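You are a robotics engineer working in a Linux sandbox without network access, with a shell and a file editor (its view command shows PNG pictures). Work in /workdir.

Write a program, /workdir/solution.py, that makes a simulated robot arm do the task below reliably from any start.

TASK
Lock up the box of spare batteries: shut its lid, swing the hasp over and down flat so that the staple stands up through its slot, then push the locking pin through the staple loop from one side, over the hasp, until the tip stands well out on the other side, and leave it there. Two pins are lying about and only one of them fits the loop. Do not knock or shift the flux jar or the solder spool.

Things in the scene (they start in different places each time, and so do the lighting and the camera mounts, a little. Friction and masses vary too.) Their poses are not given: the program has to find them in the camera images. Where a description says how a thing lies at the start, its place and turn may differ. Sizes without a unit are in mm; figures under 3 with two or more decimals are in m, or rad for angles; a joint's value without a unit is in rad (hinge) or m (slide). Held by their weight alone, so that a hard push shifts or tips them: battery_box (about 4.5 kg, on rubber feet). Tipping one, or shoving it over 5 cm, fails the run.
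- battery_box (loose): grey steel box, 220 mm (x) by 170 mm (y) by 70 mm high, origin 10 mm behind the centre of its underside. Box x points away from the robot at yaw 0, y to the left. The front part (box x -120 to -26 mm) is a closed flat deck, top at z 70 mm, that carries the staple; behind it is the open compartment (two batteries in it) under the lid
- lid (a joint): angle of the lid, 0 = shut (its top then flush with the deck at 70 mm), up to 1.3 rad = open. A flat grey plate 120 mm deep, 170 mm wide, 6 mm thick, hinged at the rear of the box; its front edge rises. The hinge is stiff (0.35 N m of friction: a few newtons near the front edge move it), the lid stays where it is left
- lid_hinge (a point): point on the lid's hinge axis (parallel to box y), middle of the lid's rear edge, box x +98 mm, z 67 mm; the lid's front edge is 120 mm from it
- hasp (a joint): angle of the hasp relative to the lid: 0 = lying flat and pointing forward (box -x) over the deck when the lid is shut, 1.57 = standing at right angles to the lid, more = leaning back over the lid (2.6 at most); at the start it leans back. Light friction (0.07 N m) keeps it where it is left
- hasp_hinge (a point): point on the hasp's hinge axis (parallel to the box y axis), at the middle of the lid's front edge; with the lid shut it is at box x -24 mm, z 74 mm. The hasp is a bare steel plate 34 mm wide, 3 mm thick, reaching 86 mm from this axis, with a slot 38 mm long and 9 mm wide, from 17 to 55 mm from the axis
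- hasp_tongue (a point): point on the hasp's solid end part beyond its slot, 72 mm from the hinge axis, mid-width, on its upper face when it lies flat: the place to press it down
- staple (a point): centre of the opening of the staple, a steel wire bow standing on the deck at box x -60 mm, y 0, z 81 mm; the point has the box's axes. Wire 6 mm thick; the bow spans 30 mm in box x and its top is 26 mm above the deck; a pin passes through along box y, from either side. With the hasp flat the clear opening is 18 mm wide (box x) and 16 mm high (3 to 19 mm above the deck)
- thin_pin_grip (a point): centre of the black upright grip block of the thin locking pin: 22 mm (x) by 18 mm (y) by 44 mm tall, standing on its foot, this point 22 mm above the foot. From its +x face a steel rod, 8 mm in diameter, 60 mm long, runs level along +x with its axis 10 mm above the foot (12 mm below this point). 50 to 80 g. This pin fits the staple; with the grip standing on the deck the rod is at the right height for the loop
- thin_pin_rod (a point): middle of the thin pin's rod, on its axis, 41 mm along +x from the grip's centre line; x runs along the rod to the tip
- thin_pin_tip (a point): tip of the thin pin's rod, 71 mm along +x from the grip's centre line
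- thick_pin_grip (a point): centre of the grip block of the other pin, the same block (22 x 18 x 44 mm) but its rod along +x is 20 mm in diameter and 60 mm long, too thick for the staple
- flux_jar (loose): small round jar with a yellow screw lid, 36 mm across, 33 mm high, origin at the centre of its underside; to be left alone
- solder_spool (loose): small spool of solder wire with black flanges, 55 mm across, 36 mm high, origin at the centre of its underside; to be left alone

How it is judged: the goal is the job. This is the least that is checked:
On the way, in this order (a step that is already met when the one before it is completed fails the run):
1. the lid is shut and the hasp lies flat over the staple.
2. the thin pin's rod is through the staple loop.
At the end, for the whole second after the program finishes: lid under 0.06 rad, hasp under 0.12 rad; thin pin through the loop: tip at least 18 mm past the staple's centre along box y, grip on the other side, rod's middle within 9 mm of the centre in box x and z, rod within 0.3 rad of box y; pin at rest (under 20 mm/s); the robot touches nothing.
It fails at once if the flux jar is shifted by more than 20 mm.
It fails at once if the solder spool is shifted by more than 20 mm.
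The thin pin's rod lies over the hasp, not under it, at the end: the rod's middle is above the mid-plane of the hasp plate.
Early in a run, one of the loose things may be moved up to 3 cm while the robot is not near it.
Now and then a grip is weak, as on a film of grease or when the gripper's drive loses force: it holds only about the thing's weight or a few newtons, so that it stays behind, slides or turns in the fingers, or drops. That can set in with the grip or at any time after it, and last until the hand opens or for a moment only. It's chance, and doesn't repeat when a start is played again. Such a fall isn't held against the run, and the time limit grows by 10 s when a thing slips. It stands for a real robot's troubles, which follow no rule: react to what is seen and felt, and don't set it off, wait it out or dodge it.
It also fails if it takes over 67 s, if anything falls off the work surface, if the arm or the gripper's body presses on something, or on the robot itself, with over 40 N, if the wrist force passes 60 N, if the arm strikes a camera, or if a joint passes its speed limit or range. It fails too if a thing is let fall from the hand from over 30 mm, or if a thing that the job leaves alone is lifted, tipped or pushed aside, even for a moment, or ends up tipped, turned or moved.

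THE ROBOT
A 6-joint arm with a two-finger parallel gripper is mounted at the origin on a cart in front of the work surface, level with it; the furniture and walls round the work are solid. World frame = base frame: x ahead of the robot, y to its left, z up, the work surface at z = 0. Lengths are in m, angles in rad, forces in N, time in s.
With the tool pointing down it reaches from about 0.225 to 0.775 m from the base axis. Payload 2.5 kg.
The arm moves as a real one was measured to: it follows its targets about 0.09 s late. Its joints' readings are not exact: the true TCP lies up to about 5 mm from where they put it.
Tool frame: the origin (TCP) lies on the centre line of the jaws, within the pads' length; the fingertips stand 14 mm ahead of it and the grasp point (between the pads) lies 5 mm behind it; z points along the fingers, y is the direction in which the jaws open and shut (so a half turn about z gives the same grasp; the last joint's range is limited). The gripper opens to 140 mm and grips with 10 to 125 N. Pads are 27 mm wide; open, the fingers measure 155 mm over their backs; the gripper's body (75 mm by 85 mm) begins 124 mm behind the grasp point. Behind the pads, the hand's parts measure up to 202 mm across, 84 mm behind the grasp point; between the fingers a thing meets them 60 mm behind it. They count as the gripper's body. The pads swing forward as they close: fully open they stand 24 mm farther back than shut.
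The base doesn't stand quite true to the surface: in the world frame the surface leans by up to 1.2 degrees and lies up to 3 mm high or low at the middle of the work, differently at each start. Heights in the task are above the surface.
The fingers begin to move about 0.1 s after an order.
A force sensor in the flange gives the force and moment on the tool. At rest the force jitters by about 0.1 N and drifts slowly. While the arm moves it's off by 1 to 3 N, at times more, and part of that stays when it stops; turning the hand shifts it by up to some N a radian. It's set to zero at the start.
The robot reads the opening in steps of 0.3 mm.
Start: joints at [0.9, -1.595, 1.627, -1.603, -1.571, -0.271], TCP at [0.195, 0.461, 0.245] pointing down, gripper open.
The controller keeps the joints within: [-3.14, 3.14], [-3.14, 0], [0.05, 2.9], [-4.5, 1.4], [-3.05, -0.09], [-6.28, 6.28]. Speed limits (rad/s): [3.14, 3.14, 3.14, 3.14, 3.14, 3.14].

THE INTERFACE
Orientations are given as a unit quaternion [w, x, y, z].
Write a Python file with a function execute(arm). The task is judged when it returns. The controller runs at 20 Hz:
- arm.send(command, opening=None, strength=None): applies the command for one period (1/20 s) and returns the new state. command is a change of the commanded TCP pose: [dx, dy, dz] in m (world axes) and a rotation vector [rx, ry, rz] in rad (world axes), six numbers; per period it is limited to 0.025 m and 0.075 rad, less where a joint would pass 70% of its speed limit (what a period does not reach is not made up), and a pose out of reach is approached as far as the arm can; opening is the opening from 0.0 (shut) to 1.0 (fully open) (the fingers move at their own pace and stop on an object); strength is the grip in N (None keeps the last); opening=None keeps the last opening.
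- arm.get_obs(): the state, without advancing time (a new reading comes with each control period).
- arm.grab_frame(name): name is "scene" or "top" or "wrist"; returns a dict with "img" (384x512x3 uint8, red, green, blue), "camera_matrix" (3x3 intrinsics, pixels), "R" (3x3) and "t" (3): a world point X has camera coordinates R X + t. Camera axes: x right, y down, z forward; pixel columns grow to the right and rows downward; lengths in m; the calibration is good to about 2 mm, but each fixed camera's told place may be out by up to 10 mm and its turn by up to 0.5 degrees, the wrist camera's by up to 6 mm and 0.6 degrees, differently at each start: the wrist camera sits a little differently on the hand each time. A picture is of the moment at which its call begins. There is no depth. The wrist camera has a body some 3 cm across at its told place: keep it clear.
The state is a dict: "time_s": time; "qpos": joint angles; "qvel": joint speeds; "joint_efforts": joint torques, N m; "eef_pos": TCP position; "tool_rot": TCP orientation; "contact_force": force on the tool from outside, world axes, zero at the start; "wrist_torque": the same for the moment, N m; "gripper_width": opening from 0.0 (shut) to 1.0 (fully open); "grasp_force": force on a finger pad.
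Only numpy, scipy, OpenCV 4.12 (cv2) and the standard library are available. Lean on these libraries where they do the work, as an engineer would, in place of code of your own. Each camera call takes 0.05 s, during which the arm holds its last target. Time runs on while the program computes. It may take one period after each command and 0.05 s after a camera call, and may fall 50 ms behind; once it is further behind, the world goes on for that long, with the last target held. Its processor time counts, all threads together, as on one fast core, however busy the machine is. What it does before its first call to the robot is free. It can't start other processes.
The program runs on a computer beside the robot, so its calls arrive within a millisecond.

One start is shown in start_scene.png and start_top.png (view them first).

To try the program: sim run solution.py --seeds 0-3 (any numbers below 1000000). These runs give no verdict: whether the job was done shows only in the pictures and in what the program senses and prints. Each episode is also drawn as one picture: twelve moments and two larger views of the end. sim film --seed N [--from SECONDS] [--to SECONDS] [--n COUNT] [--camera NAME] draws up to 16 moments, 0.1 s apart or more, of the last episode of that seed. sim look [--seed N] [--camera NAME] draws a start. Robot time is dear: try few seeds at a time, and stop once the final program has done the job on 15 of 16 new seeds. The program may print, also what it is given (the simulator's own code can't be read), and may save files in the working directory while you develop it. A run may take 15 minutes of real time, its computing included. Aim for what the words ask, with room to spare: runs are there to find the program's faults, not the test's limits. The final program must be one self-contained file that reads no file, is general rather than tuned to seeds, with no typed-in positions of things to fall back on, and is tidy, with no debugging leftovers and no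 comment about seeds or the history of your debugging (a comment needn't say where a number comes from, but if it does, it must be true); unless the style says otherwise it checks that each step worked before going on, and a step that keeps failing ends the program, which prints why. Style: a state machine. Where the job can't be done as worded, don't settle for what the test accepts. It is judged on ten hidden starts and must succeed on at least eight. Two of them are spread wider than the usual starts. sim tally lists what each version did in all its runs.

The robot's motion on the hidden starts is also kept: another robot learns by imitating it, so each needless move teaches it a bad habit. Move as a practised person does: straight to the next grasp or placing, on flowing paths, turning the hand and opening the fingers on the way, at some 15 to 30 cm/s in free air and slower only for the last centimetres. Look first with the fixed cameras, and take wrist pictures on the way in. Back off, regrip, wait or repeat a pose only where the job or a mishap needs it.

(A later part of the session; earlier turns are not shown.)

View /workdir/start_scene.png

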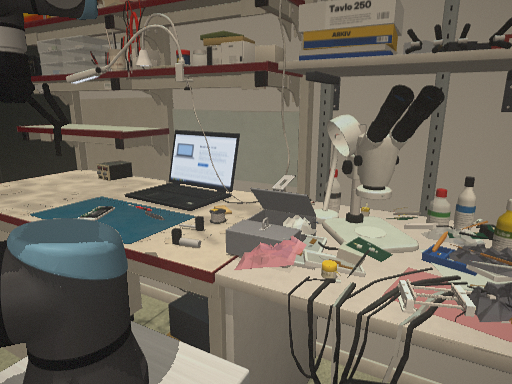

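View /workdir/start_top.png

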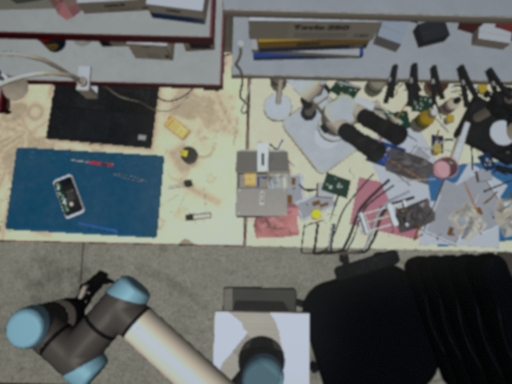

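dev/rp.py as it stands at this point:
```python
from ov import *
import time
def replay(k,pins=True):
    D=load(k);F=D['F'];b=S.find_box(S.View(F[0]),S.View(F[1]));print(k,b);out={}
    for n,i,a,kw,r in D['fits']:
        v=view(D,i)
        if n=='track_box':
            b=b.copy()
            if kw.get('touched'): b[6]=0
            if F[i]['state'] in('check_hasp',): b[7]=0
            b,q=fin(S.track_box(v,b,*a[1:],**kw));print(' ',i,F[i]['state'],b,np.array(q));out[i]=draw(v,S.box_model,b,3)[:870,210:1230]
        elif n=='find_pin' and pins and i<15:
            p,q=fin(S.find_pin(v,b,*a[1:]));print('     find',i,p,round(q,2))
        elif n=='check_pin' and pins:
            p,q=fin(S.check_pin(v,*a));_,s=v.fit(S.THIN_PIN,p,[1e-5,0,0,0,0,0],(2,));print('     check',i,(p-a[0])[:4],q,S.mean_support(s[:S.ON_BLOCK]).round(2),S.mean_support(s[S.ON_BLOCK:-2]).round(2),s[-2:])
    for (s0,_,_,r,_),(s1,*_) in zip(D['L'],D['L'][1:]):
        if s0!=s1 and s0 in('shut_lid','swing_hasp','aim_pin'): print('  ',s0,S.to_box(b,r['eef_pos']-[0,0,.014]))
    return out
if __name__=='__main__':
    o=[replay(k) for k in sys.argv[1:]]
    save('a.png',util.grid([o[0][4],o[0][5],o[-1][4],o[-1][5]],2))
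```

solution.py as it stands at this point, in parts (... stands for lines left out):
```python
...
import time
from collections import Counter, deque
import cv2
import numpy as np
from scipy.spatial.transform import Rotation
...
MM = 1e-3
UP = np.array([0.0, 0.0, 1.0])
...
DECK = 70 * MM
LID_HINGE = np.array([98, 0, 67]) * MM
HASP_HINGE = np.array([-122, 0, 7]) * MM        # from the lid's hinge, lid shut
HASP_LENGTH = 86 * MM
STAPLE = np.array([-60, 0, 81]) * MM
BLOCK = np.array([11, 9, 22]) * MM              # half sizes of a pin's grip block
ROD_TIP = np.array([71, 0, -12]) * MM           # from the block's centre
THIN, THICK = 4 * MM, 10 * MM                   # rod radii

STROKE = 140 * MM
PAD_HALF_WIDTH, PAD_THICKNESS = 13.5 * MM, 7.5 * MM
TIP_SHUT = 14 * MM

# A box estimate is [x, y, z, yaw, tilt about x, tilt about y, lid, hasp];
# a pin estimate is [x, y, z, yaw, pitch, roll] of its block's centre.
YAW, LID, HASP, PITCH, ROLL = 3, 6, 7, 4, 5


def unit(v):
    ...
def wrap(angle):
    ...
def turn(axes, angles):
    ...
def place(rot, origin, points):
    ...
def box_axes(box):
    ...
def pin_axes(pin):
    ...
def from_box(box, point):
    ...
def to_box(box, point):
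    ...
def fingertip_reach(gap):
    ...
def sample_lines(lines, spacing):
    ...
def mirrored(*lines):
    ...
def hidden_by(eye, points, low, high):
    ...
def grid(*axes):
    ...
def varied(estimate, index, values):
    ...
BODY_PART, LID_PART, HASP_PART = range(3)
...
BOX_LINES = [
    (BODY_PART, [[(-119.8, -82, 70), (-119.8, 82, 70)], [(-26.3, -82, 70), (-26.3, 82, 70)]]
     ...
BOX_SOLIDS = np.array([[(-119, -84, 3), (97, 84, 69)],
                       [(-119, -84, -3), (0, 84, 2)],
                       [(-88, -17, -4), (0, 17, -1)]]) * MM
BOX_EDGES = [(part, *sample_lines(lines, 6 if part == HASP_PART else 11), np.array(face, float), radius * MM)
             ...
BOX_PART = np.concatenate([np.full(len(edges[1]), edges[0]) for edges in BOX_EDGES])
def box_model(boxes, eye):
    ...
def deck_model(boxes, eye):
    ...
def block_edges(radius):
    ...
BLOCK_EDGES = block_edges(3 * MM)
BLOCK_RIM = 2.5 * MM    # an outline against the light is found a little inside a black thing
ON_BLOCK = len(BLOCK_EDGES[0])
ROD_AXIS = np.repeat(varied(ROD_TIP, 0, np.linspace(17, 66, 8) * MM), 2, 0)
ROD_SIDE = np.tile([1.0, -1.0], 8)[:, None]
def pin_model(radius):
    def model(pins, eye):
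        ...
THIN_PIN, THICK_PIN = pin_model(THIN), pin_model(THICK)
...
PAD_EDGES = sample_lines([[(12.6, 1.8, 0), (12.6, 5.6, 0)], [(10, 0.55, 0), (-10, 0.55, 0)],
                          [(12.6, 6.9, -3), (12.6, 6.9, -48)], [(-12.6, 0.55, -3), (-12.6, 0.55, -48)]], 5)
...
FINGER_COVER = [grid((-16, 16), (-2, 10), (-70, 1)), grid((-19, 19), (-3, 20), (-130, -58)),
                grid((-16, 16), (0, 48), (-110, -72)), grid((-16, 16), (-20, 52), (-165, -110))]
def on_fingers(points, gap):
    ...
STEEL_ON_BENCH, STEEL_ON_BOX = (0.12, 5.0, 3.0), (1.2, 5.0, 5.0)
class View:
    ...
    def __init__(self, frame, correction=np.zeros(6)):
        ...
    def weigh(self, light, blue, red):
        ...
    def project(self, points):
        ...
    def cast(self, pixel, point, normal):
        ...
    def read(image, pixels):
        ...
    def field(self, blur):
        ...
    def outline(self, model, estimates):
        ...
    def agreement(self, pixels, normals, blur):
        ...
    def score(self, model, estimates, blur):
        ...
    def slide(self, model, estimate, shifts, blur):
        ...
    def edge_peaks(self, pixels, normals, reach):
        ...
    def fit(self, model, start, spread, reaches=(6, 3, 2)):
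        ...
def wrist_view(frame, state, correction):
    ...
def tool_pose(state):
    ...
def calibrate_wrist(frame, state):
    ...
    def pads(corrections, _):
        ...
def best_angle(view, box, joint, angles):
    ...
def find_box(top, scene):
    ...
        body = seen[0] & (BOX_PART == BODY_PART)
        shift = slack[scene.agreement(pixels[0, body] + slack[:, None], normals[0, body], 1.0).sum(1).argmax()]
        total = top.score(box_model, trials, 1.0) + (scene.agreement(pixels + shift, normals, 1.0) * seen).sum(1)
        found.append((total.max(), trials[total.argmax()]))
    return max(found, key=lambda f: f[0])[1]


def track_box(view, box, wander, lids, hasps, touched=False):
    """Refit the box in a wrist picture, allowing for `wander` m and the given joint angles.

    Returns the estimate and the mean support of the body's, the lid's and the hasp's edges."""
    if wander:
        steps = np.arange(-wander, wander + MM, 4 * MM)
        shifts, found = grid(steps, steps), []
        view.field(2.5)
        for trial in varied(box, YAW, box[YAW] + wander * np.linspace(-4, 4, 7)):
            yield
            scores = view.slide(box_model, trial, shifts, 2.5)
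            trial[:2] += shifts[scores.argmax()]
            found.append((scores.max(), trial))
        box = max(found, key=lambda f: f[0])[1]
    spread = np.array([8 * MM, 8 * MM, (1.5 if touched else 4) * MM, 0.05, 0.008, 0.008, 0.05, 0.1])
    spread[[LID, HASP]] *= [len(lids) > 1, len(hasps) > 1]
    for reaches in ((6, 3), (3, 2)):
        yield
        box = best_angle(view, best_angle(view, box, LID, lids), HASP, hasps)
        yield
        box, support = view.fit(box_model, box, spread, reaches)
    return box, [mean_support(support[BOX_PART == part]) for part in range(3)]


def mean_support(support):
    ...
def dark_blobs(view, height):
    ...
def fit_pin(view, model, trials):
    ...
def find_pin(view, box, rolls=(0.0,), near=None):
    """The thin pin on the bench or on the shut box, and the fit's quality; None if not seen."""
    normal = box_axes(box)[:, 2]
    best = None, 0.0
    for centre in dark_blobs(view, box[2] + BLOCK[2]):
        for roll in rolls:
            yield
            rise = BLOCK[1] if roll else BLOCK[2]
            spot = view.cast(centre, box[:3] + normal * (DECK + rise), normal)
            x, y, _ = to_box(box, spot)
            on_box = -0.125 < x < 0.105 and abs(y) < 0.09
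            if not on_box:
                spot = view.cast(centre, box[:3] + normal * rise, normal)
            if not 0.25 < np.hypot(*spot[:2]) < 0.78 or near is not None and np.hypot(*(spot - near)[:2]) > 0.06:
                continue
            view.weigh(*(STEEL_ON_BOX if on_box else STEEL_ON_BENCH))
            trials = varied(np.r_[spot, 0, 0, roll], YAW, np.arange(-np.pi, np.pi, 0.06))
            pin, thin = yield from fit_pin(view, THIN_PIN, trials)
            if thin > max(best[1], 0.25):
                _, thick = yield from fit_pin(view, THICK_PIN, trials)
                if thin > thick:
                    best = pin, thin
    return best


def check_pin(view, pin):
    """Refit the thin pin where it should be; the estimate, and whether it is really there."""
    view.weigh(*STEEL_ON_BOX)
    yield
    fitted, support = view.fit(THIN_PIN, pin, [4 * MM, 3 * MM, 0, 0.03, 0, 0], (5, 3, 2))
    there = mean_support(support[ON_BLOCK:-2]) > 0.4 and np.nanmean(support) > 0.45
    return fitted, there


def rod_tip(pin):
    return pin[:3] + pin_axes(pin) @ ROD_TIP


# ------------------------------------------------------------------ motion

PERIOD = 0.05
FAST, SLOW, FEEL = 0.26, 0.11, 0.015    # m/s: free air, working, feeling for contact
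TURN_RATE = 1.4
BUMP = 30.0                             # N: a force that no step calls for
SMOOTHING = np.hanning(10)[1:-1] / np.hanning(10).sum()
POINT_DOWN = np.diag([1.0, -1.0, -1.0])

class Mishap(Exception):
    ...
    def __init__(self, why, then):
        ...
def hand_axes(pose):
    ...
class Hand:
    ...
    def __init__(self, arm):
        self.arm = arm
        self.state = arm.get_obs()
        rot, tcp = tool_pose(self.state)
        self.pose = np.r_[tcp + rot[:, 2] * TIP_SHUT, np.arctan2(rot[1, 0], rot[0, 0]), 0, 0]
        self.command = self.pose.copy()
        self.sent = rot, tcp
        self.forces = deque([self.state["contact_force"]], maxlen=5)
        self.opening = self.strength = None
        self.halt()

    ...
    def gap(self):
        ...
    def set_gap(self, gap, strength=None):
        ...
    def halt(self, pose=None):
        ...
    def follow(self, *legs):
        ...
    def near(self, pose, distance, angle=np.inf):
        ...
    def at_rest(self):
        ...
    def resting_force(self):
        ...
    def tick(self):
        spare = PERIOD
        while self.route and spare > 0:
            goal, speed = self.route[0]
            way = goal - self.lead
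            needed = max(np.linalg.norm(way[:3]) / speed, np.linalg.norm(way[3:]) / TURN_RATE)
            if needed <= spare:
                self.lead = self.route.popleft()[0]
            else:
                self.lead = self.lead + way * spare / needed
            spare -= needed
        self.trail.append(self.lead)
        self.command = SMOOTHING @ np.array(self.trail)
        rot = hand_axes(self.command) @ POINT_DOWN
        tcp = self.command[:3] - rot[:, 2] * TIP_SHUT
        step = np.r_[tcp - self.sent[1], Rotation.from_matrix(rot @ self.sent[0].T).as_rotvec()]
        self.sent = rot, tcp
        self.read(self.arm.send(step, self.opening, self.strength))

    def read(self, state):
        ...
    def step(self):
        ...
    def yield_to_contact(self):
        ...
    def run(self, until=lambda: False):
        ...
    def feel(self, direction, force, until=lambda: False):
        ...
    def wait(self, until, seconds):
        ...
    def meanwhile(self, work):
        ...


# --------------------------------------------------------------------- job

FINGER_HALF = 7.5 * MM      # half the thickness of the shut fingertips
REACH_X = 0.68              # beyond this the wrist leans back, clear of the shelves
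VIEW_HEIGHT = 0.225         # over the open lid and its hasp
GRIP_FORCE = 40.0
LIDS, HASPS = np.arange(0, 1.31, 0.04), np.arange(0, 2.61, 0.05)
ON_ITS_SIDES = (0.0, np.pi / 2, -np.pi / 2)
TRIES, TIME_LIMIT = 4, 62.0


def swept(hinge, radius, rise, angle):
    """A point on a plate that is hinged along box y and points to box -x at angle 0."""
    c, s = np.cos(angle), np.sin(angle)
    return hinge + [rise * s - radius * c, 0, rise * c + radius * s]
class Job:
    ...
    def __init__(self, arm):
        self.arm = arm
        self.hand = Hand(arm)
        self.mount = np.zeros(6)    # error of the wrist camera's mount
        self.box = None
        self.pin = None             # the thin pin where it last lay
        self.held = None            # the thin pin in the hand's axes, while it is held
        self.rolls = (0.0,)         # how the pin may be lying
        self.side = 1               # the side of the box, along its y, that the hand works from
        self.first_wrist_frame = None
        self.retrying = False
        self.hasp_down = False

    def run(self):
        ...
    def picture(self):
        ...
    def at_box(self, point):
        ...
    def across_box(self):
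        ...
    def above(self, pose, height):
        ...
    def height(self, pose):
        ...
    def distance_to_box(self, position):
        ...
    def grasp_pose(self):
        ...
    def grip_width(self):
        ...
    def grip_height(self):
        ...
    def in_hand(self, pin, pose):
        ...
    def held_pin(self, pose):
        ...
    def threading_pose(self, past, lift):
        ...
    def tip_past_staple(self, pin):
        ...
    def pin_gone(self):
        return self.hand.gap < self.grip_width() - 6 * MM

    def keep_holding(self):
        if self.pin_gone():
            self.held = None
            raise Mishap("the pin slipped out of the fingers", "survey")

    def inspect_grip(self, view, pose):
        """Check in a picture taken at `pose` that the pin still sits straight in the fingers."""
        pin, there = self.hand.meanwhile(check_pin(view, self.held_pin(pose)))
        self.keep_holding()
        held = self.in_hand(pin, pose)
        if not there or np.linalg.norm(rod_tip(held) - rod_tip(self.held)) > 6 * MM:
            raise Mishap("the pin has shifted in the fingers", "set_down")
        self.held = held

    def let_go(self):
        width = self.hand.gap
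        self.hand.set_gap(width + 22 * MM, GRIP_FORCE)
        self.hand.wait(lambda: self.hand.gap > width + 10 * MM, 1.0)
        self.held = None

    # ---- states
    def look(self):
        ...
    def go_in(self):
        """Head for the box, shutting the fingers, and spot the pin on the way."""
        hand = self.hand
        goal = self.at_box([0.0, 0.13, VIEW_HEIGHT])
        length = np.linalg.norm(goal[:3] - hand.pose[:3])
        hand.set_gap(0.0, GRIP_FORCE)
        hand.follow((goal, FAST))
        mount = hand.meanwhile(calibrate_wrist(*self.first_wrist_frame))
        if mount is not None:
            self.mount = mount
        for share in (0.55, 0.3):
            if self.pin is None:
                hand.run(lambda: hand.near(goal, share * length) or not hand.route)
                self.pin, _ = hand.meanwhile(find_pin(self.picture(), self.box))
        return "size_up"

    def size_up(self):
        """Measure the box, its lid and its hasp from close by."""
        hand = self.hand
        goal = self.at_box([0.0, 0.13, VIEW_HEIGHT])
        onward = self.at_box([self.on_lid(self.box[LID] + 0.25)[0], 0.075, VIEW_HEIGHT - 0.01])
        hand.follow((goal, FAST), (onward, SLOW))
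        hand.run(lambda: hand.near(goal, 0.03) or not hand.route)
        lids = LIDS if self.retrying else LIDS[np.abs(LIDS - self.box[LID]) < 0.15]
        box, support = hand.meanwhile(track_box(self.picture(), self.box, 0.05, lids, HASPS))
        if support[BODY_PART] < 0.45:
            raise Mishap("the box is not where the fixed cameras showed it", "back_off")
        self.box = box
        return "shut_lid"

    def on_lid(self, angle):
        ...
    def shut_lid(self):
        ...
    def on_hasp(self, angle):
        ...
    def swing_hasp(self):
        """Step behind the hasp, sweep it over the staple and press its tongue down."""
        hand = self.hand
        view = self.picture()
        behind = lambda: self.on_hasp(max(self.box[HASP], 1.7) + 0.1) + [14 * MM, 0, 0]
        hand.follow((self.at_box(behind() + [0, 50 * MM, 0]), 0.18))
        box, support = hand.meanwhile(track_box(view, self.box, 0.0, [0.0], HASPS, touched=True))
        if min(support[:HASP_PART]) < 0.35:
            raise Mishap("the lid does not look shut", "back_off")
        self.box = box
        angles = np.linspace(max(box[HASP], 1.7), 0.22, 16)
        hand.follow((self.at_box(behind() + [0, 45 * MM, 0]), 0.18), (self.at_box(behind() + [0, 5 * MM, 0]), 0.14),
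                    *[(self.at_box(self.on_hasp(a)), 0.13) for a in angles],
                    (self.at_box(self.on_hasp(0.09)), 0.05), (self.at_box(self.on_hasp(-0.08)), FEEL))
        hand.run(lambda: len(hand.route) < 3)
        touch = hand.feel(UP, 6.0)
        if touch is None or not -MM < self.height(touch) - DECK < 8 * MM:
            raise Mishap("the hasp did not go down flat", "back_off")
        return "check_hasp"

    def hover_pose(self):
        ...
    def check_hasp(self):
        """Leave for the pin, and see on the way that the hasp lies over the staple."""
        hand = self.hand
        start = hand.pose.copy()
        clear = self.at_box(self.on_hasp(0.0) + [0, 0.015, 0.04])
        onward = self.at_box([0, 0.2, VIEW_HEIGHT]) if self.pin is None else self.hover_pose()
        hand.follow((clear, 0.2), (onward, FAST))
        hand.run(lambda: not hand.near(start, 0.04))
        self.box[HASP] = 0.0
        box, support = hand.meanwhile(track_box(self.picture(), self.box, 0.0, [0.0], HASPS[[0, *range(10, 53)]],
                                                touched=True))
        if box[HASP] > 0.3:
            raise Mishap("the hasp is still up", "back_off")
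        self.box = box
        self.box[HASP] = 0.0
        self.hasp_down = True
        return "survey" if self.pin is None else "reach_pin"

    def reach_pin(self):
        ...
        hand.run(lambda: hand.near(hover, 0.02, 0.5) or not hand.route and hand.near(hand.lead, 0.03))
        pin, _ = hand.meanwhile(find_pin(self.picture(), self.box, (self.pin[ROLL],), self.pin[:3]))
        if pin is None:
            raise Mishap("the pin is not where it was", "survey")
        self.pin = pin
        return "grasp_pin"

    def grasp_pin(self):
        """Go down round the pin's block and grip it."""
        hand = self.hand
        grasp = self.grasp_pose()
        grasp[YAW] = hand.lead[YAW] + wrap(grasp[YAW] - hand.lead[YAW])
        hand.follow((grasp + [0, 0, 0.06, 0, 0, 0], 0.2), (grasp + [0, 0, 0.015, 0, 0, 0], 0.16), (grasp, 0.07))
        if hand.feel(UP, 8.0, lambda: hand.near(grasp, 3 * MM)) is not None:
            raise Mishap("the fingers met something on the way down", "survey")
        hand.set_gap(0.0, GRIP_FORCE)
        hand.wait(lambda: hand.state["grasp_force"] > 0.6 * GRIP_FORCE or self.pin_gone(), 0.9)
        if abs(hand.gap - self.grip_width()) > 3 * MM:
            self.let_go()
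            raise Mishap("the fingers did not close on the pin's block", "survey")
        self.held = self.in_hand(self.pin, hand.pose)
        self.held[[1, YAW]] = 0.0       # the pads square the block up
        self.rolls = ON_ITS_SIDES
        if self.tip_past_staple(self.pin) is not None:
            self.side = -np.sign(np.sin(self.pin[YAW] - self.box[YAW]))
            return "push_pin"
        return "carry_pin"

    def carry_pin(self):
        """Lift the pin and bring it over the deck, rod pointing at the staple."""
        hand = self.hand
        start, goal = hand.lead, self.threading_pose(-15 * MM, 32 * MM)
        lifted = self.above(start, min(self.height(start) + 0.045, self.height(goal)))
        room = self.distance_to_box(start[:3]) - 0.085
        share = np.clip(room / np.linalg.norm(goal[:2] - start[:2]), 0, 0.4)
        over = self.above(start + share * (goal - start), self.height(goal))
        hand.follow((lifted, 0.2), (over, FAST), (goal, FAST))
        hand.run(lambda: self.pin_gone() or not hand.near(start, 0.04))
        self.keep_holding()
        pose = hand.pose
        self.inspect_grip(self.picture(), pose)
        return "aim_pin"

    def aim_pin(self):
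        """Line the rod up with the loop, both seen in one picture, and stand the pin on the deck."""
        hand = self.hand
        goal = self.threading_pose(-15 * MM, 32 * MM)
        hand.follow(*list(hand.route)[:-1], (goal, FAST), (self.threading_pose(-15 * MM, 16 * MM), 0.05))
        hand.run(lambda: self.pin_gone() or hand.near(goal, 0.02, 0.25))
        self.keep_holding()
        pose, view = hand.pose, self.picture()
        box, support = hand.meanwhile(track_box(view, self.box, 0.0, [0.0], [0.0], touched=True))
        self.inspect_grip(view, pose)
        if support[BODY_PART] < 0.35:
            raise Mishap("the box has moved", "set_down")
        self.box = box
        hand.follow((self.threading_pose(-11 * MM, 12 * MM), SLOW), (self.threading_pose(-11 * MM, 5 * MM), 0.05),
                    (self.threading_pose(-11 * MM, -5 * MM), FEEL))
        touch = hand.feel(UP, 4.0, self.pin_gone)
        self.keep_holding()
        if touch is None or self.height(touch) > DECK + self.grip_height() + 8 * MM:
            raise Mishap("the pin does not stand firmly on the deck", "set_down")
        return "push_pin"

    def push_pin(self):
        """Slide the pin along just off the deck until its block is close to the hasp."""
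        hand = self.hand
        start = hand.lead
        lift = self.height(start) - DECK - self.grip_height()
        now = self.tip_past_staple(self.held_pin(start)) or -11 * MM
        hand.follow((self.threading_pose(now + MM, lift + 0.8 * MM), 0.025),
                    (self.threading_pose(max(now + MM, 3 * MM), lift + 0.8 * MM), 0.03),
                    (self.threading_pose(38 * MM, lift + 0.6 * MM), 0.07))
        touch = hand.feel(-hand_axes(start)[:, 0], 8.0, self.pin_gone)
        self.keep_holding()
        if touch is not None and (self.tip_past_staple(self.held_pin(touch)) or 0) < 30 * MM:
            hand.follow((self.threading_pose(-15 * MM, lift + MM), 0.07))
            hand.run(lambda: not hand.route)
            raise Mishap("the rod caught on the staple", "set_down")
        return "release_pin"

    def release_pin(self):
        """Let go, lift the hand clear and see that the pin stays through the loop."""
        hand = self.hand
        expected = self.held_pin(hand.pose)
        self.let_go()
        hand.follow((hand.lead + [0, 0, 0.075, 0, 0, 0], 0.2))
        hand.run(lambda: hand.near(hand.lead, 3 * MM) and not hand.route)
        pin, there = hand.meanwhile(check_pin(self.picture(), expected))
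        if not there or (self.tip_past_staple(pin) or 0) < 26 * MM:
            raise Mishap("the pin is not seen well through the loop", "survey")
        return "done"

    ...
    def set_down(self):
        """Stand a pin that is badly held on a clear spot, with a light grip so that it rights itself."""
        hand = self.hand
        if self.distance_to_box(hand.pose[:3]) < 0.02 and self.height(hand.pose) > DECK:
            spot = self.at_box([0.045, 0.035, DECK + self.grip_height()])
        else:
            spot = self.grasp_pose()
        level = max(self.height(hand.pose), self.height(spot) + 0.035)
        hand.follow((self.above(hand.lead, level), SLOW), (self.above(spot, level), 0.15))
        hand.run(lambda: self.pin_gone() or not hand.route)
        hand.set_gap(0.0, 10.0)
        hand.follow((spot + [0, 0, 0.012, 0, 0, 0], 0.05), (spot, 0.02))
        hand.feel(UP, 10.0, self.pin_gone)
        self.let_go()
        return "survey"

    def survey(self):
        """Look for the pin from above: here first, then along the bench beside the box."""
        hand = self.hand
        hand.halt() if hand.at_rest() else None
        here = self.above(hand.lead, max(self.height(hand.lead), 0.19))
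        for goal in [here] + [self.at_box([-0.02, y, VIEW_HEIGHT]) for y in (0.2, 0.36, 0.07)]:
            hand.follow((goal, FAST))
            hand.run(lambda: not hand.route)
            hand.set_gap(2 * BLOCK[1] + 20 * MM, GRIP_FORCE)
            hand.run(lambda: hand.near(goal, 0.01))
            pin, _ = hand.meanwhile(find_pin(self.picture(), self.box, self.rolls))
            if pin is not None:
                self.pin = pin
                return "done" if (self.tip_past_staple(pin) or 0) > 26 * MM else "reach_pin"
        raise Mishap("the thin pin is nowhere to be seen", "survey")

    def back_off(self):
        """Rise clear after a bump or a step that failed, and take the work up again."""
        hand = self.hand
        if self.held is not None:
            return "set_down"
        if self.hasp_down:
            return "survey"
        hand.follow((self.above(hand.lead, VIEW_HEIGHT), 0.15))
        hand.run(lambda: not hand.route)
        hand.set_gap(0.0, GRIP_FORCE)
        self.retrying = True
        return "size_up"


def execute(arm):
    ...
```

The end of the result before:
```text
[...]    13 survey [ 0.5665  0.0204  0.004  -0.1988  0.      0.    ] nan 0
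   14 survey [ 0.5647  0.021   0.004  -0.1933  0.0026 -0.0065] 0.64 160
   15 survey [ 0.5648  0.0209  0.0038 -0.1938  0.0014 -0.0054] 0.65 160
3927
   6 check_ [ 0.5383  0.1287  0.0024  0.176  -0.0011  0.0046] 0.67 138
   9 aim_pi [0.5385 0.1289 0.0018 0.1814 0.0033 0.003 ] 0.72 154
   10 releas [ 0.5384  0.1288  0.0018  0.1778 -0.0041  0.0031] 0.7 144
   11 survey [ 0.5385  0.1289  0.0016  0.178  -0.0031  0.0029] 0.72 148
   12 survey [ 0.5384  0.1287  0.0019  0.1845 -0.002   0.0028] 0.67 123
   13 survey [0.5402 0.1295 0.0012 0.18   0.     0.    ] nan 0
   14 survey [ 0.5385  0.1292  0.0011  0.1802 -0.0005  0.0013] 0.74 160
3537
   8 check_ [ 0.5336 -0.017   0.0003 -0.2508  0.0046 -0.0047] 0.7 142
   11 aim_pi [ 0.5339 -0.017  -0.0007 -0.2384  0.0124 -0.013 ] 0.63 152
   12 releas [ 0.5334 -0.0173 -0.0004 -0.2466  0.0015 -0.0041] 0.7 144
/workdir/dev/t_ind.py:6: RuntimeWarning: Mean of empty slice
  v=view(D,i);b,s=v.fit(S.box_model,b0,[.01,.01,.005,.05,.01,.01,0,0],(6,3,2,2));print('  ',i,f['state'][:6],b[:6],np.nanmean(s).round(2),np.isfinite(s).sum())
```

```bash
cd /workdir; python3 - <<'E'
s=open('solution.py').read()
def rep(a,b,n=1):
    global s
    assert s.count(a)>=1,a
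    s=s.replace(a,b)
def between(a,b,new):
    global s
    i=s.index(a);j=s.index(b,i);s=s[:i]+new+s[j:]
rep("PAD_HALF_WIDTH, PAD_THICKNESS = 13.5 * MM, 7.5 * MM\nTIP_SHUT = 14 * MM\n",
"TIP_SHUT = 14 * MM                              # the shut fingertips, ahead of the TCP\nTIP_TOUCH = TIP_SHUT + 1.5 * MM                 # where they are felt to touch\n")
rep("rot[:, 2] * TIP_SHUT","rot[:, 2] * TIP_TOUCH")
rep("def track_box(view, box, wander, lids, hasps, touched=False):","def track_box(view, box, lids, hasps, wander=0.0, tilt=0.005):")
rep('''"""Refit the box in a wrist picture, allowing for `wander` m and the given joint angles.
''','''"""Refit the box in a wrist picture, trying the given joint angles and shifts up to `wander`.
''')
rep("(1.5 if touched else 4) * MM, 0.05, 0.008, 0.008","(4 if wander else 1.5) * MM, 0.05, tilt, tilt")
rep("""            if thin > max(best[1], 0.25):
                _, thick = yield from fit_pin(view, THICK_PIN, trials)
                if thin > thick:
                    best = pin, thin
""","""            # On the box the rod stands out less, and not at all from the hasp.
            if thin > max(best[1], 0.15 if on_box else 0.25):
                _, thick = yield from fit_pin(view, THICK_PIN, trials)
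                if thin > thick:
                    best = pin, thin
""")
between("def check_pin","def rod_tip",'''def check_pin(view, pin):
    """Refit the thin pin where it should be.

    Returns the estimate, the support of its block and of its rod, and how far the rod is seen to reach."""
    view.weigh(*STEEL_ON_BOX)
    yield
    pin, support = view.fit(THIN_PIN, pin, [3 * MM, 3 * MM, 0, 0.03, 0, 0], (5, 3, 2))
    yield
    reaches = np.arange(30, 90, 1.5) * MM
    trials = varied(pin, [0, 1, 2], pin[:3] + np.outer(reaches - ROD_AXIS[-1, 0], pin_axes(pin)[:, 0]))
    pixels, normals, _ = view.outline(THIN_PIN, trials)
    sides = view.agreement(pixels[:, -4:-2], normals[:, -4:-2], 1.0).mean(1)
    reach = reaches[np.cumsum(sides - 0.5 * max(np.median(sides[:12]), 0.3)).argmax()]
    return pin, mean_support(support[:ON_BLOCK]), mean_support(support[ON_BLOCK:-2]), reach


''')
rep("GRIP_FORCE = 40.0","GRIP_FORCE = 18.0           # ample for the pin, and it slides before the wrist is overloaded")
rep("        self.held = None            #","        self.pick = None            # the pose in which it was picked up\n        self.held = None            #")
between("    def inspect_grip","    def let_go",'''    def inspect_grip(self, view, pose):
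        """Check in a picture taken at `pose` that the pin still sits straight in the fingers."""
        pin, _, rod, reach = self.hand.meanwhile(check_pin(view, self.held_pin(pose)))
        self.keep_holding()
        held = self.in_hand(pin, pose)
        shift = np.linalg.norm(rod_tip(held) - rod_tip(self.held))
        if rod < 0.35 or reach < ROD_TIP[0] - 8 * MM or shift > 6 * MM:
            raise Mishap("the pin has shifted in the fingers", "set_down")
        self.held = held

''')
rep("self.picture(), self.box, 0.05, lids, HASPS))","self.picture(), self.box, lids, HASPS, 0.05, 0.003))")
between("        view = self.picture()\n        behind","        hand.follow((self.at_box(behind() + [0, 50",'''        view = self.picture()
        behind = lambda: self.on_hasp(max(self.box[HASP], 1.7) + 0.12) + [14 * MM, 0, 0]
''')
rep("track_box(view, self.box, 0.0, [0.0], HASPS, touched=True))","track_box(view, self.box, [0.0], HASPS if self.retrying else HASPS[28:]))")
rep("""        self.box = box
        angles = np.linspace(max(box[HASP]""","""        if support[HASP_PART] < 0.3:
            box[HASP] = HASPS[-1]       # not seen well: start from as far back as it can lean
        self.box = box
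        angles = np.linspace(max(box[HASP]""")
between("        box, support = hand.meanwhile(track_box(self.picture(), self.box, 0.0, [0.0], HASPS[[0","        if box[HASP] > 0.3",
"        box, _ = hand.meanwhile(track_box(self.picture(), self.box, [0.0], np.r_[0.0, HASPS[10:]]))\n")
rep("track_box(view, self.box, 0.0, [0.0], [0.0], touched=True))","track_box(view, self.box, [0.0], [0.0], tilt=0.001))")
between("    def grasp_pin","        hand.set_gap(0.0, GRIP_FORCE)\n        hand.wait",'''    def room_for_fingers(self, grasp, gap):
        """The distance from the box to the open fingers and their knuckles at the grasp."""
        if self.height(grasp) > DECK:
            return np.inf
        corners = grid((-18 * MM, 18 * MM), np.linspace(-1, 1, 5) * (gap / 2 + 16 * MM), (0,))
        return min(self.distance_to_box(p) for p in place(hand_axes(grasp), grasp[:3], corners))

    def grasp_pin(self):
        """Go down round the pin's block and grip it."""
        hand = self.hand
        grasp = self.grasp_pose()
        grasp[YAW] = hand.lead[YAW] + wrap(grasp[YAW] - hand.lead[YAW])
        gap, speed = self.grip_width() + 20 * MM, 0.16
        if self.room_for_fingers(grasp, gap) < 4 * MM:
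            gap = self.grip_width() + 9 * MM
            speed = 0.16 if self.room_for_fingers(grasp, gap) > 2 * MM else 0.03
        hand.set_gap(gap, GRIP_FORCE)
        raised = lambda by: grasp + [0, 0, by, 0, 0, 0]
        hand.follow((raised(0.07), 0.2), (raised(0.015), speed), (grasp, 0.025 if self.pin[ROLL] else min(speed, 0.07)))
        touch = hand.feel(UP, 6.0, lambda: hand.near(grasp, 3 * MM))
        if touch is not None:
            if touch[2] > grasp[2] + 8 * MM:
                raise Mishap("the fingers met something on the way down", "survey")
            grasp[2] = touch[2] + 3 * MM
            hand.follow((grasp, 0.03))
        self.pick = grasp
''')
rep("self.held = self.in_hand(self.pin, hand.pose)\n        self.held[[1, YAW]] = 0.0       # the pads square the block up\n        self.rolls = ON_ITS_SIDES\n",
"self.held = self.in_hand(self.pin, grasp)\n        self.held[[1, YAW]] = 0.0       # the pads square the block up\n")
rep("        self.pick = grasp\n","        self.pick, self.rolls = grasp, ON_ITS_SIDES\n")
rep("self.threading_pose(-15 * MM, 32 * MM)","self.threading_pose(*STAGING)")
rep("self.threading_pose(-15 * MM, 16 * MM), 0.05)","self.threading_pose(-18 * MM, 18 * MM), 0.06)")
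rep("TRIES, TIME_LIMIT","STAGING = -24 * MM, 32 * MM  # the rod's tip short of the hasp, the rod above the staple\nSTANDING = -11 * MM         # the tip over the hasp, short of the staple\nTRIES, TIME_LIMIT")
between("        hand.follow((self.threading_pose(-11 * MM, 12","    def push_pin",'''        hand.follow((self.threading_pose(STANDING, 12 * MM), 0.07), (self.threading_pose(STANDING, 5 * MM), 0.04),
                    (self.threading_pose(STANDING, -7 * MM), FEEL))
        touch = hand.feel(UP, 3.5, self.pin_gone)
        self.keep_holding()
        if touch is None:
            raise Mishap("the pin gives way in the fingers", "survey")
        if self.height(touch) > DECK + self.grip_height() + 10 * MM:
            raise Mishap("the pin hangs low in the fingers", "set_down")
        return "push_pin"

''')
rep("or -11 * MM","or STANDING")
rep("""            hand.follow((self.threading_pose(-15 * MM, lift + MM), 0.07))
            hand.run(lambda: not hand.route)
            raise Mishap("the rod caught on the staple", "set_down")""","""            hand.follow((self.threading_pose(STANDING, lift + 0.5 * MM), 0.05))
            hand.run()
            raise Mishap("the rod caught on the staple", "survey")""")
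rep("""        pin, there = hand.meanwhile(check_pin(self.picture(), expected))
        if not there or""","""        pin, block, rod, _ = hand.meanwhile(check_pin(self.picture(), expected))
        if block < 0.5 or rod < 0.2 or""")
between("        if self.distance_to_box(hand.pose[:3]) < 0.02","        hand.run(lambda: self.pin_gone() or not hand.route)",'''        if self.distance_to_box(hand.pose[:3]) < 0.02 and self.height(hand.pose) > DECK:
            spot = self.at_box([0.045, 0.035, DECK + self.grip_height()])
            level = self.height(spot) + 0.06
        else:
            spot = self.pick
            level = self.height(hand.command)
        hand.follow((self.above(hand.command, level), SLOW), (self.above(spot, level), 0.15))
''')
rep("""        hand.halt() if hand.at_rest() else None
        here = self.above(hand.lead, max(self.height(hand.lead), 0.19))
""","""        if self.held is not None:
            self.let_go()
        here = self.above(hand.command, max(self.height(hand.command), 0.19))
""")
rep("""        hand.feel(UP, 10.0, self.pin_gone)
        self.let_go()
""","""        hand.feel(UP, 10.0, self.pin_gone)
""")
open('solution.py','w').write(s)
E
sed -i 's/b,q=fin(S.track_box(v,b,\*a\[1:\],\*\*kw))/b,q=fin(S.track_box(v,*a,**kw))/' dev/rp.py
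sim run dev/dbg.py --seeds 2-7
```

```text
seed 2: ran (15.8 s)
  peaks (forces smoothed over 0.04 s; joint_speed as a share of its limit): {'wrist_N': 16.12, 'joint_speed': 0.58}
  printed:
    0.00 look 
    0.00 go_in [ 0.5363 -0.0222  0.     -0.1701  0.      0.      0.69    2.1   ]
        calibrate_wrist f2 t=0.15+0.00 [ 0.0005  0.0038  0.0005 -0.0001  0.0009  0.0019]
        find_pin f3 t=1.40+0.10 [ 0.5338  0.2016  0.022  -2.8824  0.      0.    ] 0.6472129350192655
    1.55 size_up 
        track_box f4 t=2.50+0.10 [ 0.5393  0.0028 -0.0019 -0.172   0.0007 -0.0007  0.6439  1.8627] [0.7928 0.8554 0.4686]
    2.65 shut_lid 
        touch [ 1.2102 55.0644 73.4252]
    4.45 swing_hasp 
        track_box f5 t=4.50+0.00 [ 0.5401  0.0043 -0.0004 -0.166   0.0073 -0.0072  0.      2.1618] [0.7478 0.7404 0.5676]
        touch [-94.047    0.0353  74.2784]
    7.45 check_hasp 
        track_box f6 t=8.00+0.05 [ 0.5404  0.0039  0.0004 -0.1714  0.0088 -0.0069  0.      0.0433] [0.6738 0.7373 0.6755]
    8.10 reach_pin 
        find_pin f7 t=8.80+0.05 [ 0.5342  0.2074  0.0242 -2.8657  0.      0.    ] 0.7348668286397985
    8.90 grasp_pin 
    10.00 carry_pin 
        check_pin f8 t=10.55+0.00 [ 0.5332  0.2027  0.0738 -2.8034  0.      0.    ] 0.1272477451237496 0.9409468008353927 0.069
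    10.60 aim_pin 
        track_box f9 t=11.30+0.00 [ 0.5402  0.0038 -0.0002 -0.1599  0.0092 -0.0069  0.      0.    ] [0.6708 0.6107 0.6047]
        check_pin f9 t=11.35+0.00 [ 0.5026  0.1213  0.1249 -1.9052  0.      0.    ] 0.060097216348313484 0.8526570699687667 0.069
        touch [-59.6226  81.2697  85.5108]
    12.15 push_pin [-0.0011 -0.0002  0.01   -0.0021  0.      0.    ]
    13.50 release_pin 
        check_pin f10 t=14.45+0.00 [ 0.4856  0.0461  0.0961 -1.7348  0.      0.    ] 0.8177690932395547 0.4527186705180728 0.0765
    Locked after 14.5 s.
    key 3537
seed 3: ran (16.38 s, 0.08 s of it while the program computed)
  peaks (forces smoothed over 0.04 s; joint_speed as a share of its limit): {'wrist_N': 18.56, 'joint_speed': 0.54}
  printed:
    0.00 look 
    0.00 go_in [0.5581 0.0325 0.     0.0318 0.     0.     0.48   2.1   ]
        calibrate_wrist f2 t=0.23+0.00 [-0.0002  0.0002 -0.0036 -0.0004 -0.0009 -0.0026]
        find_pin f3 t=1.43+0.10 [ 0.5963  0.2992  0.022  -2.8283  0.      0.    ] 0.5836936842629475
    1.58 size_up 
        track_box f4 t=2.43+0.15 [ 0.5636  0.0427 -0.002   0.0267  0.0042 -0.0046  0.4814  1.9282] [0.681  0.4987 0.6481]
    2.63 shut_lid 
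        touch [ 1.2187 54.982  71.8902]
    4.43 swing_hasp 
        track_box f5 t=4.48+0.05 [ 0.5646  0.0427 -0.0013  0.0278  0.003  -0.0246  0.      1.9839] [0.6378 0.4818 0.4821]
        touch [-94.1188  -0.0007  74.5123]
    7.28 check_hasp 
        track_box f6 t=7.83+0.05 [ 0.5649  0.0423  0.0004  0.0288  0.0023 -0.0268  0.      0.0212] [0.7288 0.633  0.5417]
    7.93 reach_pin 
        find_pin f7 t=8.93+0.00 [ 0.5769  0.2992  0.0233 -2.8202  0.      0.    ] 0.7929770171993732
    8.98 grasp_pin 
    10.18 carry_pin 
        check_pin f8 t=10.73+0.00 [ 0.5725  0.2905  0.0694 -2.7526  0.      0.    ] 0.229591551639801 0.9583371276459707 0.069
    10.78 aim_pin 
        track_box f9 t=11.63+0.05 [ 0.5649  0.0424 -0.      0.0331  0.0024 -0.0269  0.      0.    ] [0.6218 0.6774 0.6054]
        check_pin f9 t=11.73+0.00 [ 0.5062  0.1465  0.1221 -1.6409  0.      0.    ] 0.23590679581804286 0.8661320880755098 0.069
        touch [-59.5649  82.3286  81.6948]
    12.78 push_pin [ 0.0003  0.0004  0.01   -0.0063  0.      0.    ]
    14.13 release_pin 
        check_pin f10 t=15.03+0.00 [ 0.5016  0.0736  0.0909 -1.5232  0.      0.    ] 0.8108079761250973 0.4447208971105251 0.07050000000000001
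    Locked after 15.1 s.
    key 3448
seed 4: ran (16.53 s, 0.13 s of it while the program computed)
  peaks (forces smoothed over 0.04 s; joint_speed as a share of its limit): {'wrist_N': 22.55, 'joint_speed': 0.35}
  printed:
    0.00 look 
    0.00 go_in [ 0.5187  0.0565  0.     -0.1714  0.      0.      0.69    2.1   ]
        calibrate_wrist f2 t=0.28+0.00 [-0.0001 -0.0024  0.0033  0.0004 -0.001  -0.0042]
        find_pin f3 t=1.53+0.05 None 0.0
        find_pin f4 t=2.13+0.10 [ 0.6112  0.2833  0.022  -2.1366  0.      0.    ] 0.45373270261685295
    2.28 size_up 
        track_box f5 t=2.63+0.10 [ 0.5289  0.055   0.0041 -0.1654  0.0017 -0.0019  0.676   1.9696] [0.8481 0.8085 0.6965]
    2.78 shut_lid 
        touch [ 1.1453 54.8935 70.5576]
    4.88 swing_hasp 
        track_box f6 t=4.93+0.00 [ 0.5291  0.0541  0.0045 -0.1666 -0.0032 -0.002   0.      1.9553] [0.7832 0.7267 0.5466]
        touch [-94.0572  -0.0259  74.5035]
    7.73 check_hasp 
        track_box f7 t=8.28+0.05 [ 0.5291  0.0542  0.0053 -0.1683 -0.0049  0.0028  0.      0.0209] [0.7282 0.6697 0.6169]
    8.38 reach_pin 
        find_pin f8 t=9.38+0.00 [ 0.6018  0.2984  0.0258 -2.1316  0.      0.    ] 0.6116567906712826
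    9.43 grasp_pin 
    10.58 carry_pin 
        check_pin f9 t=11.13+0.00 [ 0.5955  0.2905  0.0721 -2.1105  0.      0.    ] 0.29935362867313886 0.9690502571519345 0.069
    11.18 aim_pin 
        track_box f10 t=11.88+0.00 [ 0.529   0.0539  0.0048 -0.1646 -0.0048  0.0028  0.      0.    ] [0.8077 0.7516 0.6596]
        check_pin f10 t=11.93+0.00 [ 0.4982  0.1726  0.1281 -1.7745  0.      0.    ] 0.33221659409109355 0.8347014577116314 0.07200000000000001
        touch [-59.9092  82.2353  82.4795]
    12.93 push_pin [0.0003 0.0001 0.01   0.0055 0.     0.    ]
    14.28 release_pin 
        check_pin f11 t=15.18+0.00 [ 0.4753  0.0967  0.0981 -1.7394  0.      0.    ] 0.8251363719613978 0.6091501825259471 0.07050000000000001
    Locked after 15.2 s.
    key 3888
seed 5: ran (22.05 s, 0.15 s of it while the program computed)
  peaks (forces smoothed over 0.04 s; joint_speed as a share of its limit): {'wrist_N': 18.8, 'joint_speed': 0.4}
  printed:
    0.00 look 
    0.00 go_in [ 0.5256  0.0007  0.     -0.0874  0.      0.      0.48    2.1   ]
        calibrate_wrist f2 t=0.24+0.00 [ 0.0008 -0.0047  0.0001  0.0001  0.0005  0.001 ]
        find_pin f3 t=1.49+0.05 [ 0.4913  0.1772  0.022  -0.1141  0.      0.    ] 0.6609744169682066
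    1.59 size_up 
        track_box f4 t=2.54+0.10 [ 0.5281 -0.0004 -0.0015 -0.0933  0.0061 -0.0035  0.4678  1.898 ] [0.7445 0.503  0.6048]
    2.69 shut_lid 
        touch [ 1.214  55.0745 72.3092]
    4.49 swing_hasp 
        track_box f5 t=4.54+0.11 [ 0.5287  0.0006 -0.001  -0.0902  0.0083 -0.0063  0.      1.9661] [0.7469 0.6023 0.6268]
        touch [-94.0177   0.0166  74.562 ]
    7.40 check_hasp 
        track_box f6 t=7.95+0.05 [ 0.529  -0.      0.0002 -0.0948  0.0083 -0.0064  0.      0.0017] [0.6832 0.662  0.6477]
    8.05 reach_pin 
        find_pin f7 t=8.95+0.05 [ 0.5097  0.1649  0.0234 -0.1217  0.      0.    ] 0.62492545430176
    9.05 grasp_pin 
    10.30 carry_pin 
        check_pin f8 t=10.85+0.00 [ 0.509   0.1644  0.0744 -0.1232  0.      0.    ] 0.2940039434102136 0.8975873480802653 0.07050000000000001
    10.90 aim_pin 
        track_box f9 t=12.05+0.00 [ 0.5285 -0.0001 -0.0001 -0.0881  0.0085 -0.0067  0.      0.    ] [0.7147 0.5805 0.7115]
        check_pin f9 t=12.10+0.00 [ 0.4821  0.1086  0.1247 -1.4464  0.      0.    ] 0.24713099626964907 0.47072397761609386 0.069
    aim_pin: the pin gives way in the fingers; next: survey
    13.70 survey 
        find_pin f10 t=14.60+0.20 [ 0.4759  0.0862  0.0923 -1.6351  0.      0.    ] 0.5053365346009187
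    14.85 reach_pin 
        find_pin f11 t=15.20+0.05 [ 0.4758  0.0861  0.0923 -1.6332  0.      0.    ] 0.5131260141938218
    15.30 grasp_pin 
    16.45 carry_pin 
        check_pin f12 t=17.15+0.00 [ 0.4767  0.0989  0.1244 -1.6369  0.      0.    ] 0.2701434771076323 0.47882193656906097 0.063
    17.20 aim_pin 
        track_box f13 t=17.25+0.00 [ 0.5287 -0.0001 -0.     -0.0892  0.0087 -0.0067  0.      0.    ] [0.7395 0.5891 0.7459]
        check_pin f13 t=17.30+0.00 [ 0.4756  0.0991  0.1244 -1.6239  0.      0.    ] 0.2371627696840407 0.5050532813246689 0.0645
        touch [-58.8726  82.2869  81.8724]
    18.45 push_pin [ 0.0001 -0.0009  0.01    0.0347  0.      0.    ]
    19.80 release_pin 
        check_pin f14 t=20.70+0.00 [ 0.472   0.0377  0.0927 -1.6925  0.      0.    ] 0.6443140971591221 0.6536148343345127 0.069
    Locked after 20.8 s.
    key 3483
seed 6: ran (25.5 s)
  peaks (forces smoothed over 0.04 s; joint_speed as a share of its limit): {'wrist_N': 19.69, 'joint_speed': 0.43}
  printed:
    0.00 look 
    0.00 go_in [ 0.5259  0.0731  0.     -0.049   0.      0.      0.83    2.1   ]
        calibrate_wrist f2 t=0.15+0.00 [ 0.0015  0.0012 -0.005  -0.0005 -0.0007 -0.0024]
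        find_pin f3 t=1.40+0.00 None 0.0
        find_pin f4 t=1.95+0.10 [0.6756 0.1744 0.022  1.5044 0.     0.    ] 0.6828656415059824
    2.10 size_up 
        track_box f5 t=2.45+0.10 [ 0.5283  0.0785  0.0032 -0.0503  0.0031 -0.0012  0.847   2.0662] [0.8672 0.7001 0.7003]
    2.60 shut_lid 
        touch [ 1.2073 55.0189 71.5901]
    4.75 swing_hasp 
        track_box f6 t=4.80+0.05 [ 0.5281  0.0785  0.0045 -0.0484  0.0037 -0.0002  0.      2.1047] [0.805  0.7904 0.6643]
        touch [-94.084   -0.0101  74.4343]
    7.70 check_hasp 
        track_box f7 t=8.30+0.05 [ 0.5282  0.0785  0.0051 -0.0527  0.0024  0.0037  0.      0.0284] [0.7124 0.7533 0.6119]
    8.40 reach_pin 
        find_pin f8 t=10.35+0.05 [0.6553 0.1636 0.0268 1.5102 0.     0.    ] 0.8366033162968814
    10.45 grasp_pin 
        touch [122.7552  91.9444  29.2252]
    grasp_pin: the fingers met something on the way down; next: survey
    12.70 survey 
        find_pin f9 t=13.65+0.05 [0.6553 0.1634 0.0268 1.5131 0.     0.    ] 0.7895774651328671
    13.75 reach_pin 
        find_pin f10 t=14.25+0.05 [0.6555 0.1633 0.0268 1.513  0.     0.    ] 0.8538440252464885
    14.35 grasp_pin 
        touch [122.9255  91.7848  29.2566]
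    grasp_pin: the fingers met something on the way down; next: survey
    16.55 survey 
        find_pin f11 t=17.50+0.05 [0.6553 0.1635 0.0268 1.5135 0.     0.    ] 0.7878095261516815
    17.60 reach_pin 
        find_pin f12 t=18.10+0.05 [0.6552 0.1634 0.0268 1.5054 0.     0.    ] 0.8819258887451488
    18.20 grasp_pin 
        touch [122.5417  91.7479  30.4951]
    grasp_pin: the fingers met something on the way down; next: survey
    20.35 survey 
        find_pin f13 t=21.30+0.05 [0.6551 0.1634 0.0268 1.5072 0.     0.    ] 0.7810832149529127
    21.40 reach_pin 
        find_pin f14 t=21.90+0.05 [0.6554 0.1635 0.0268 1.5108 0.     0.    ] 0.8460930176666072
    22.00 grasp_pin 
        touch [122.8423  91.8827  29.2471]
    Stopped: 'grasp_pin' failed 4 times; at last the fingers met something on the way down.
    key 3746
seed 7: ran (19.05 s)
  peaks (forces smoothed over 0.04 s; joint_speed as a share of its limit): {'wrist_N': 17.67, 'joint_speed': 0.35}
  printed:
    0.00 look 
    0.00 go_in [ 0.5639  0.044   0.     -0.1003  0.      0.      0.55    2.1   ]
        calibrate_wrist f2 t=0.15+0.00 [-0.0015  0.0004 -0.0025 -0.0007 -0.0007 -0.0032]
        find_pin f3 t=1.40+0.05 [ 0.488   0.2607  0.022  -1.9102  0.      0.    ] 0.5742671958537664
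    1.50 size_up 
        track_box f4 t=2.45+0.10 [ 0.5646  0.0456  0.001  -0.109   0.0051 -0.0029  0.593   2.0584] [0.7586 0.5796 0.6346]
    2.60 shut_lid 
        touch [ 1.1864 55.0462 73.3706]
    4.40 swing_hasp 
        track_box f5 t=4.45+0.00 [ 0.5634  0.0456  0.0063 -0.1276  0.0045 -0.0018  0.      1.8997] [0.1703 0.0892 0.1738]
    swing_hasp: the lid does not look shut; next: back_off
    4.50 back_off 
    5.50 size_up 
        track_box f6 t=6.00+0.10 [ 0.5878  0.0539  0.0023 -0.1068  0.0079 -0.0042  0.0333  2.1819] [0.8455 0.7062 0.5836]
    6.15 shut_lid 
        touch [ 1.0031 55.0493 72.288 ]
    7.70 swing_hasp 
        track_box f7 t=7.75+0.05 [ 0.5886  0.0538  0.0028 -0.1064  0.0152 -0.0162  0.      2.2324] [0.773  0.6318 0.5887]
        touch [-94.1359   0.02    74.8544]
    10.70 check_hasp 
        track_box f8 t=11.25+0.05 [ 0.5886  0.054   0.0038 -0.1096  0.0115 -0.0153  0.      0.0163] [0.7624 0.6086 0.5753]
    11.35 reach_pin 
        find_pin f9 t=12.00+0.05 [ 0.489   0.2634  0.0267 -1.9023  0.      0.    ] 0.6797443634390665
    12.10 grasp_pin 
    13.20 carry_pin 
        check_pin f10 t=13.75+0.00 [ 0.491   0.2578  0.0765 -1.8768  0.      0.    ] 0.20679130859282346 0.804072789599261 0.07050000000000001
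    13.80 aim_pin 
        track_box f11 t=14.35+0.00 [ 0.5887  0.0535  0.0037 -0.106   0.0116 -0.0154  0.      0.    ] [0.7654 0.7194 0.678 ]
        check_pin f11 t=14.40+0.00 [ 0.5326  0.1664  0.1268 -1.6931  0.      0.    ] 0.24092241541692214 0.7472237611124428 0.069
        touch [-59.972   82.9767  81.462 ]
    15.45 push_pin [0.0006 0.0004 0.01   0.0264 0.     0.    ]
    16.80 release_pin 
        check_pin f12 t=17.70+0.00 [ 0.5308  0.0923  0.0956 -1.6733  0.      0.    ] 0.8500801793331478 0.5654363586785442 0.07050000000000001
    Locked after 17.8 s.
    key 3560
seed 2 drawn, picture: /workdir/pics/film_26_2.png
seed 3 drawn, picture: /workdir/pics/film_26_3.png
seed 4 drawn, picture: /workdir/pics/film_26_4.png
seed 5 drawn, picture: /workdir/pics/film_26_5.png
seed 6 drawn, picture: /workdir/pics/film_26_6.png
seed 7 drawn, picture: /workdir/pics/film_26_7.png
6 run
```

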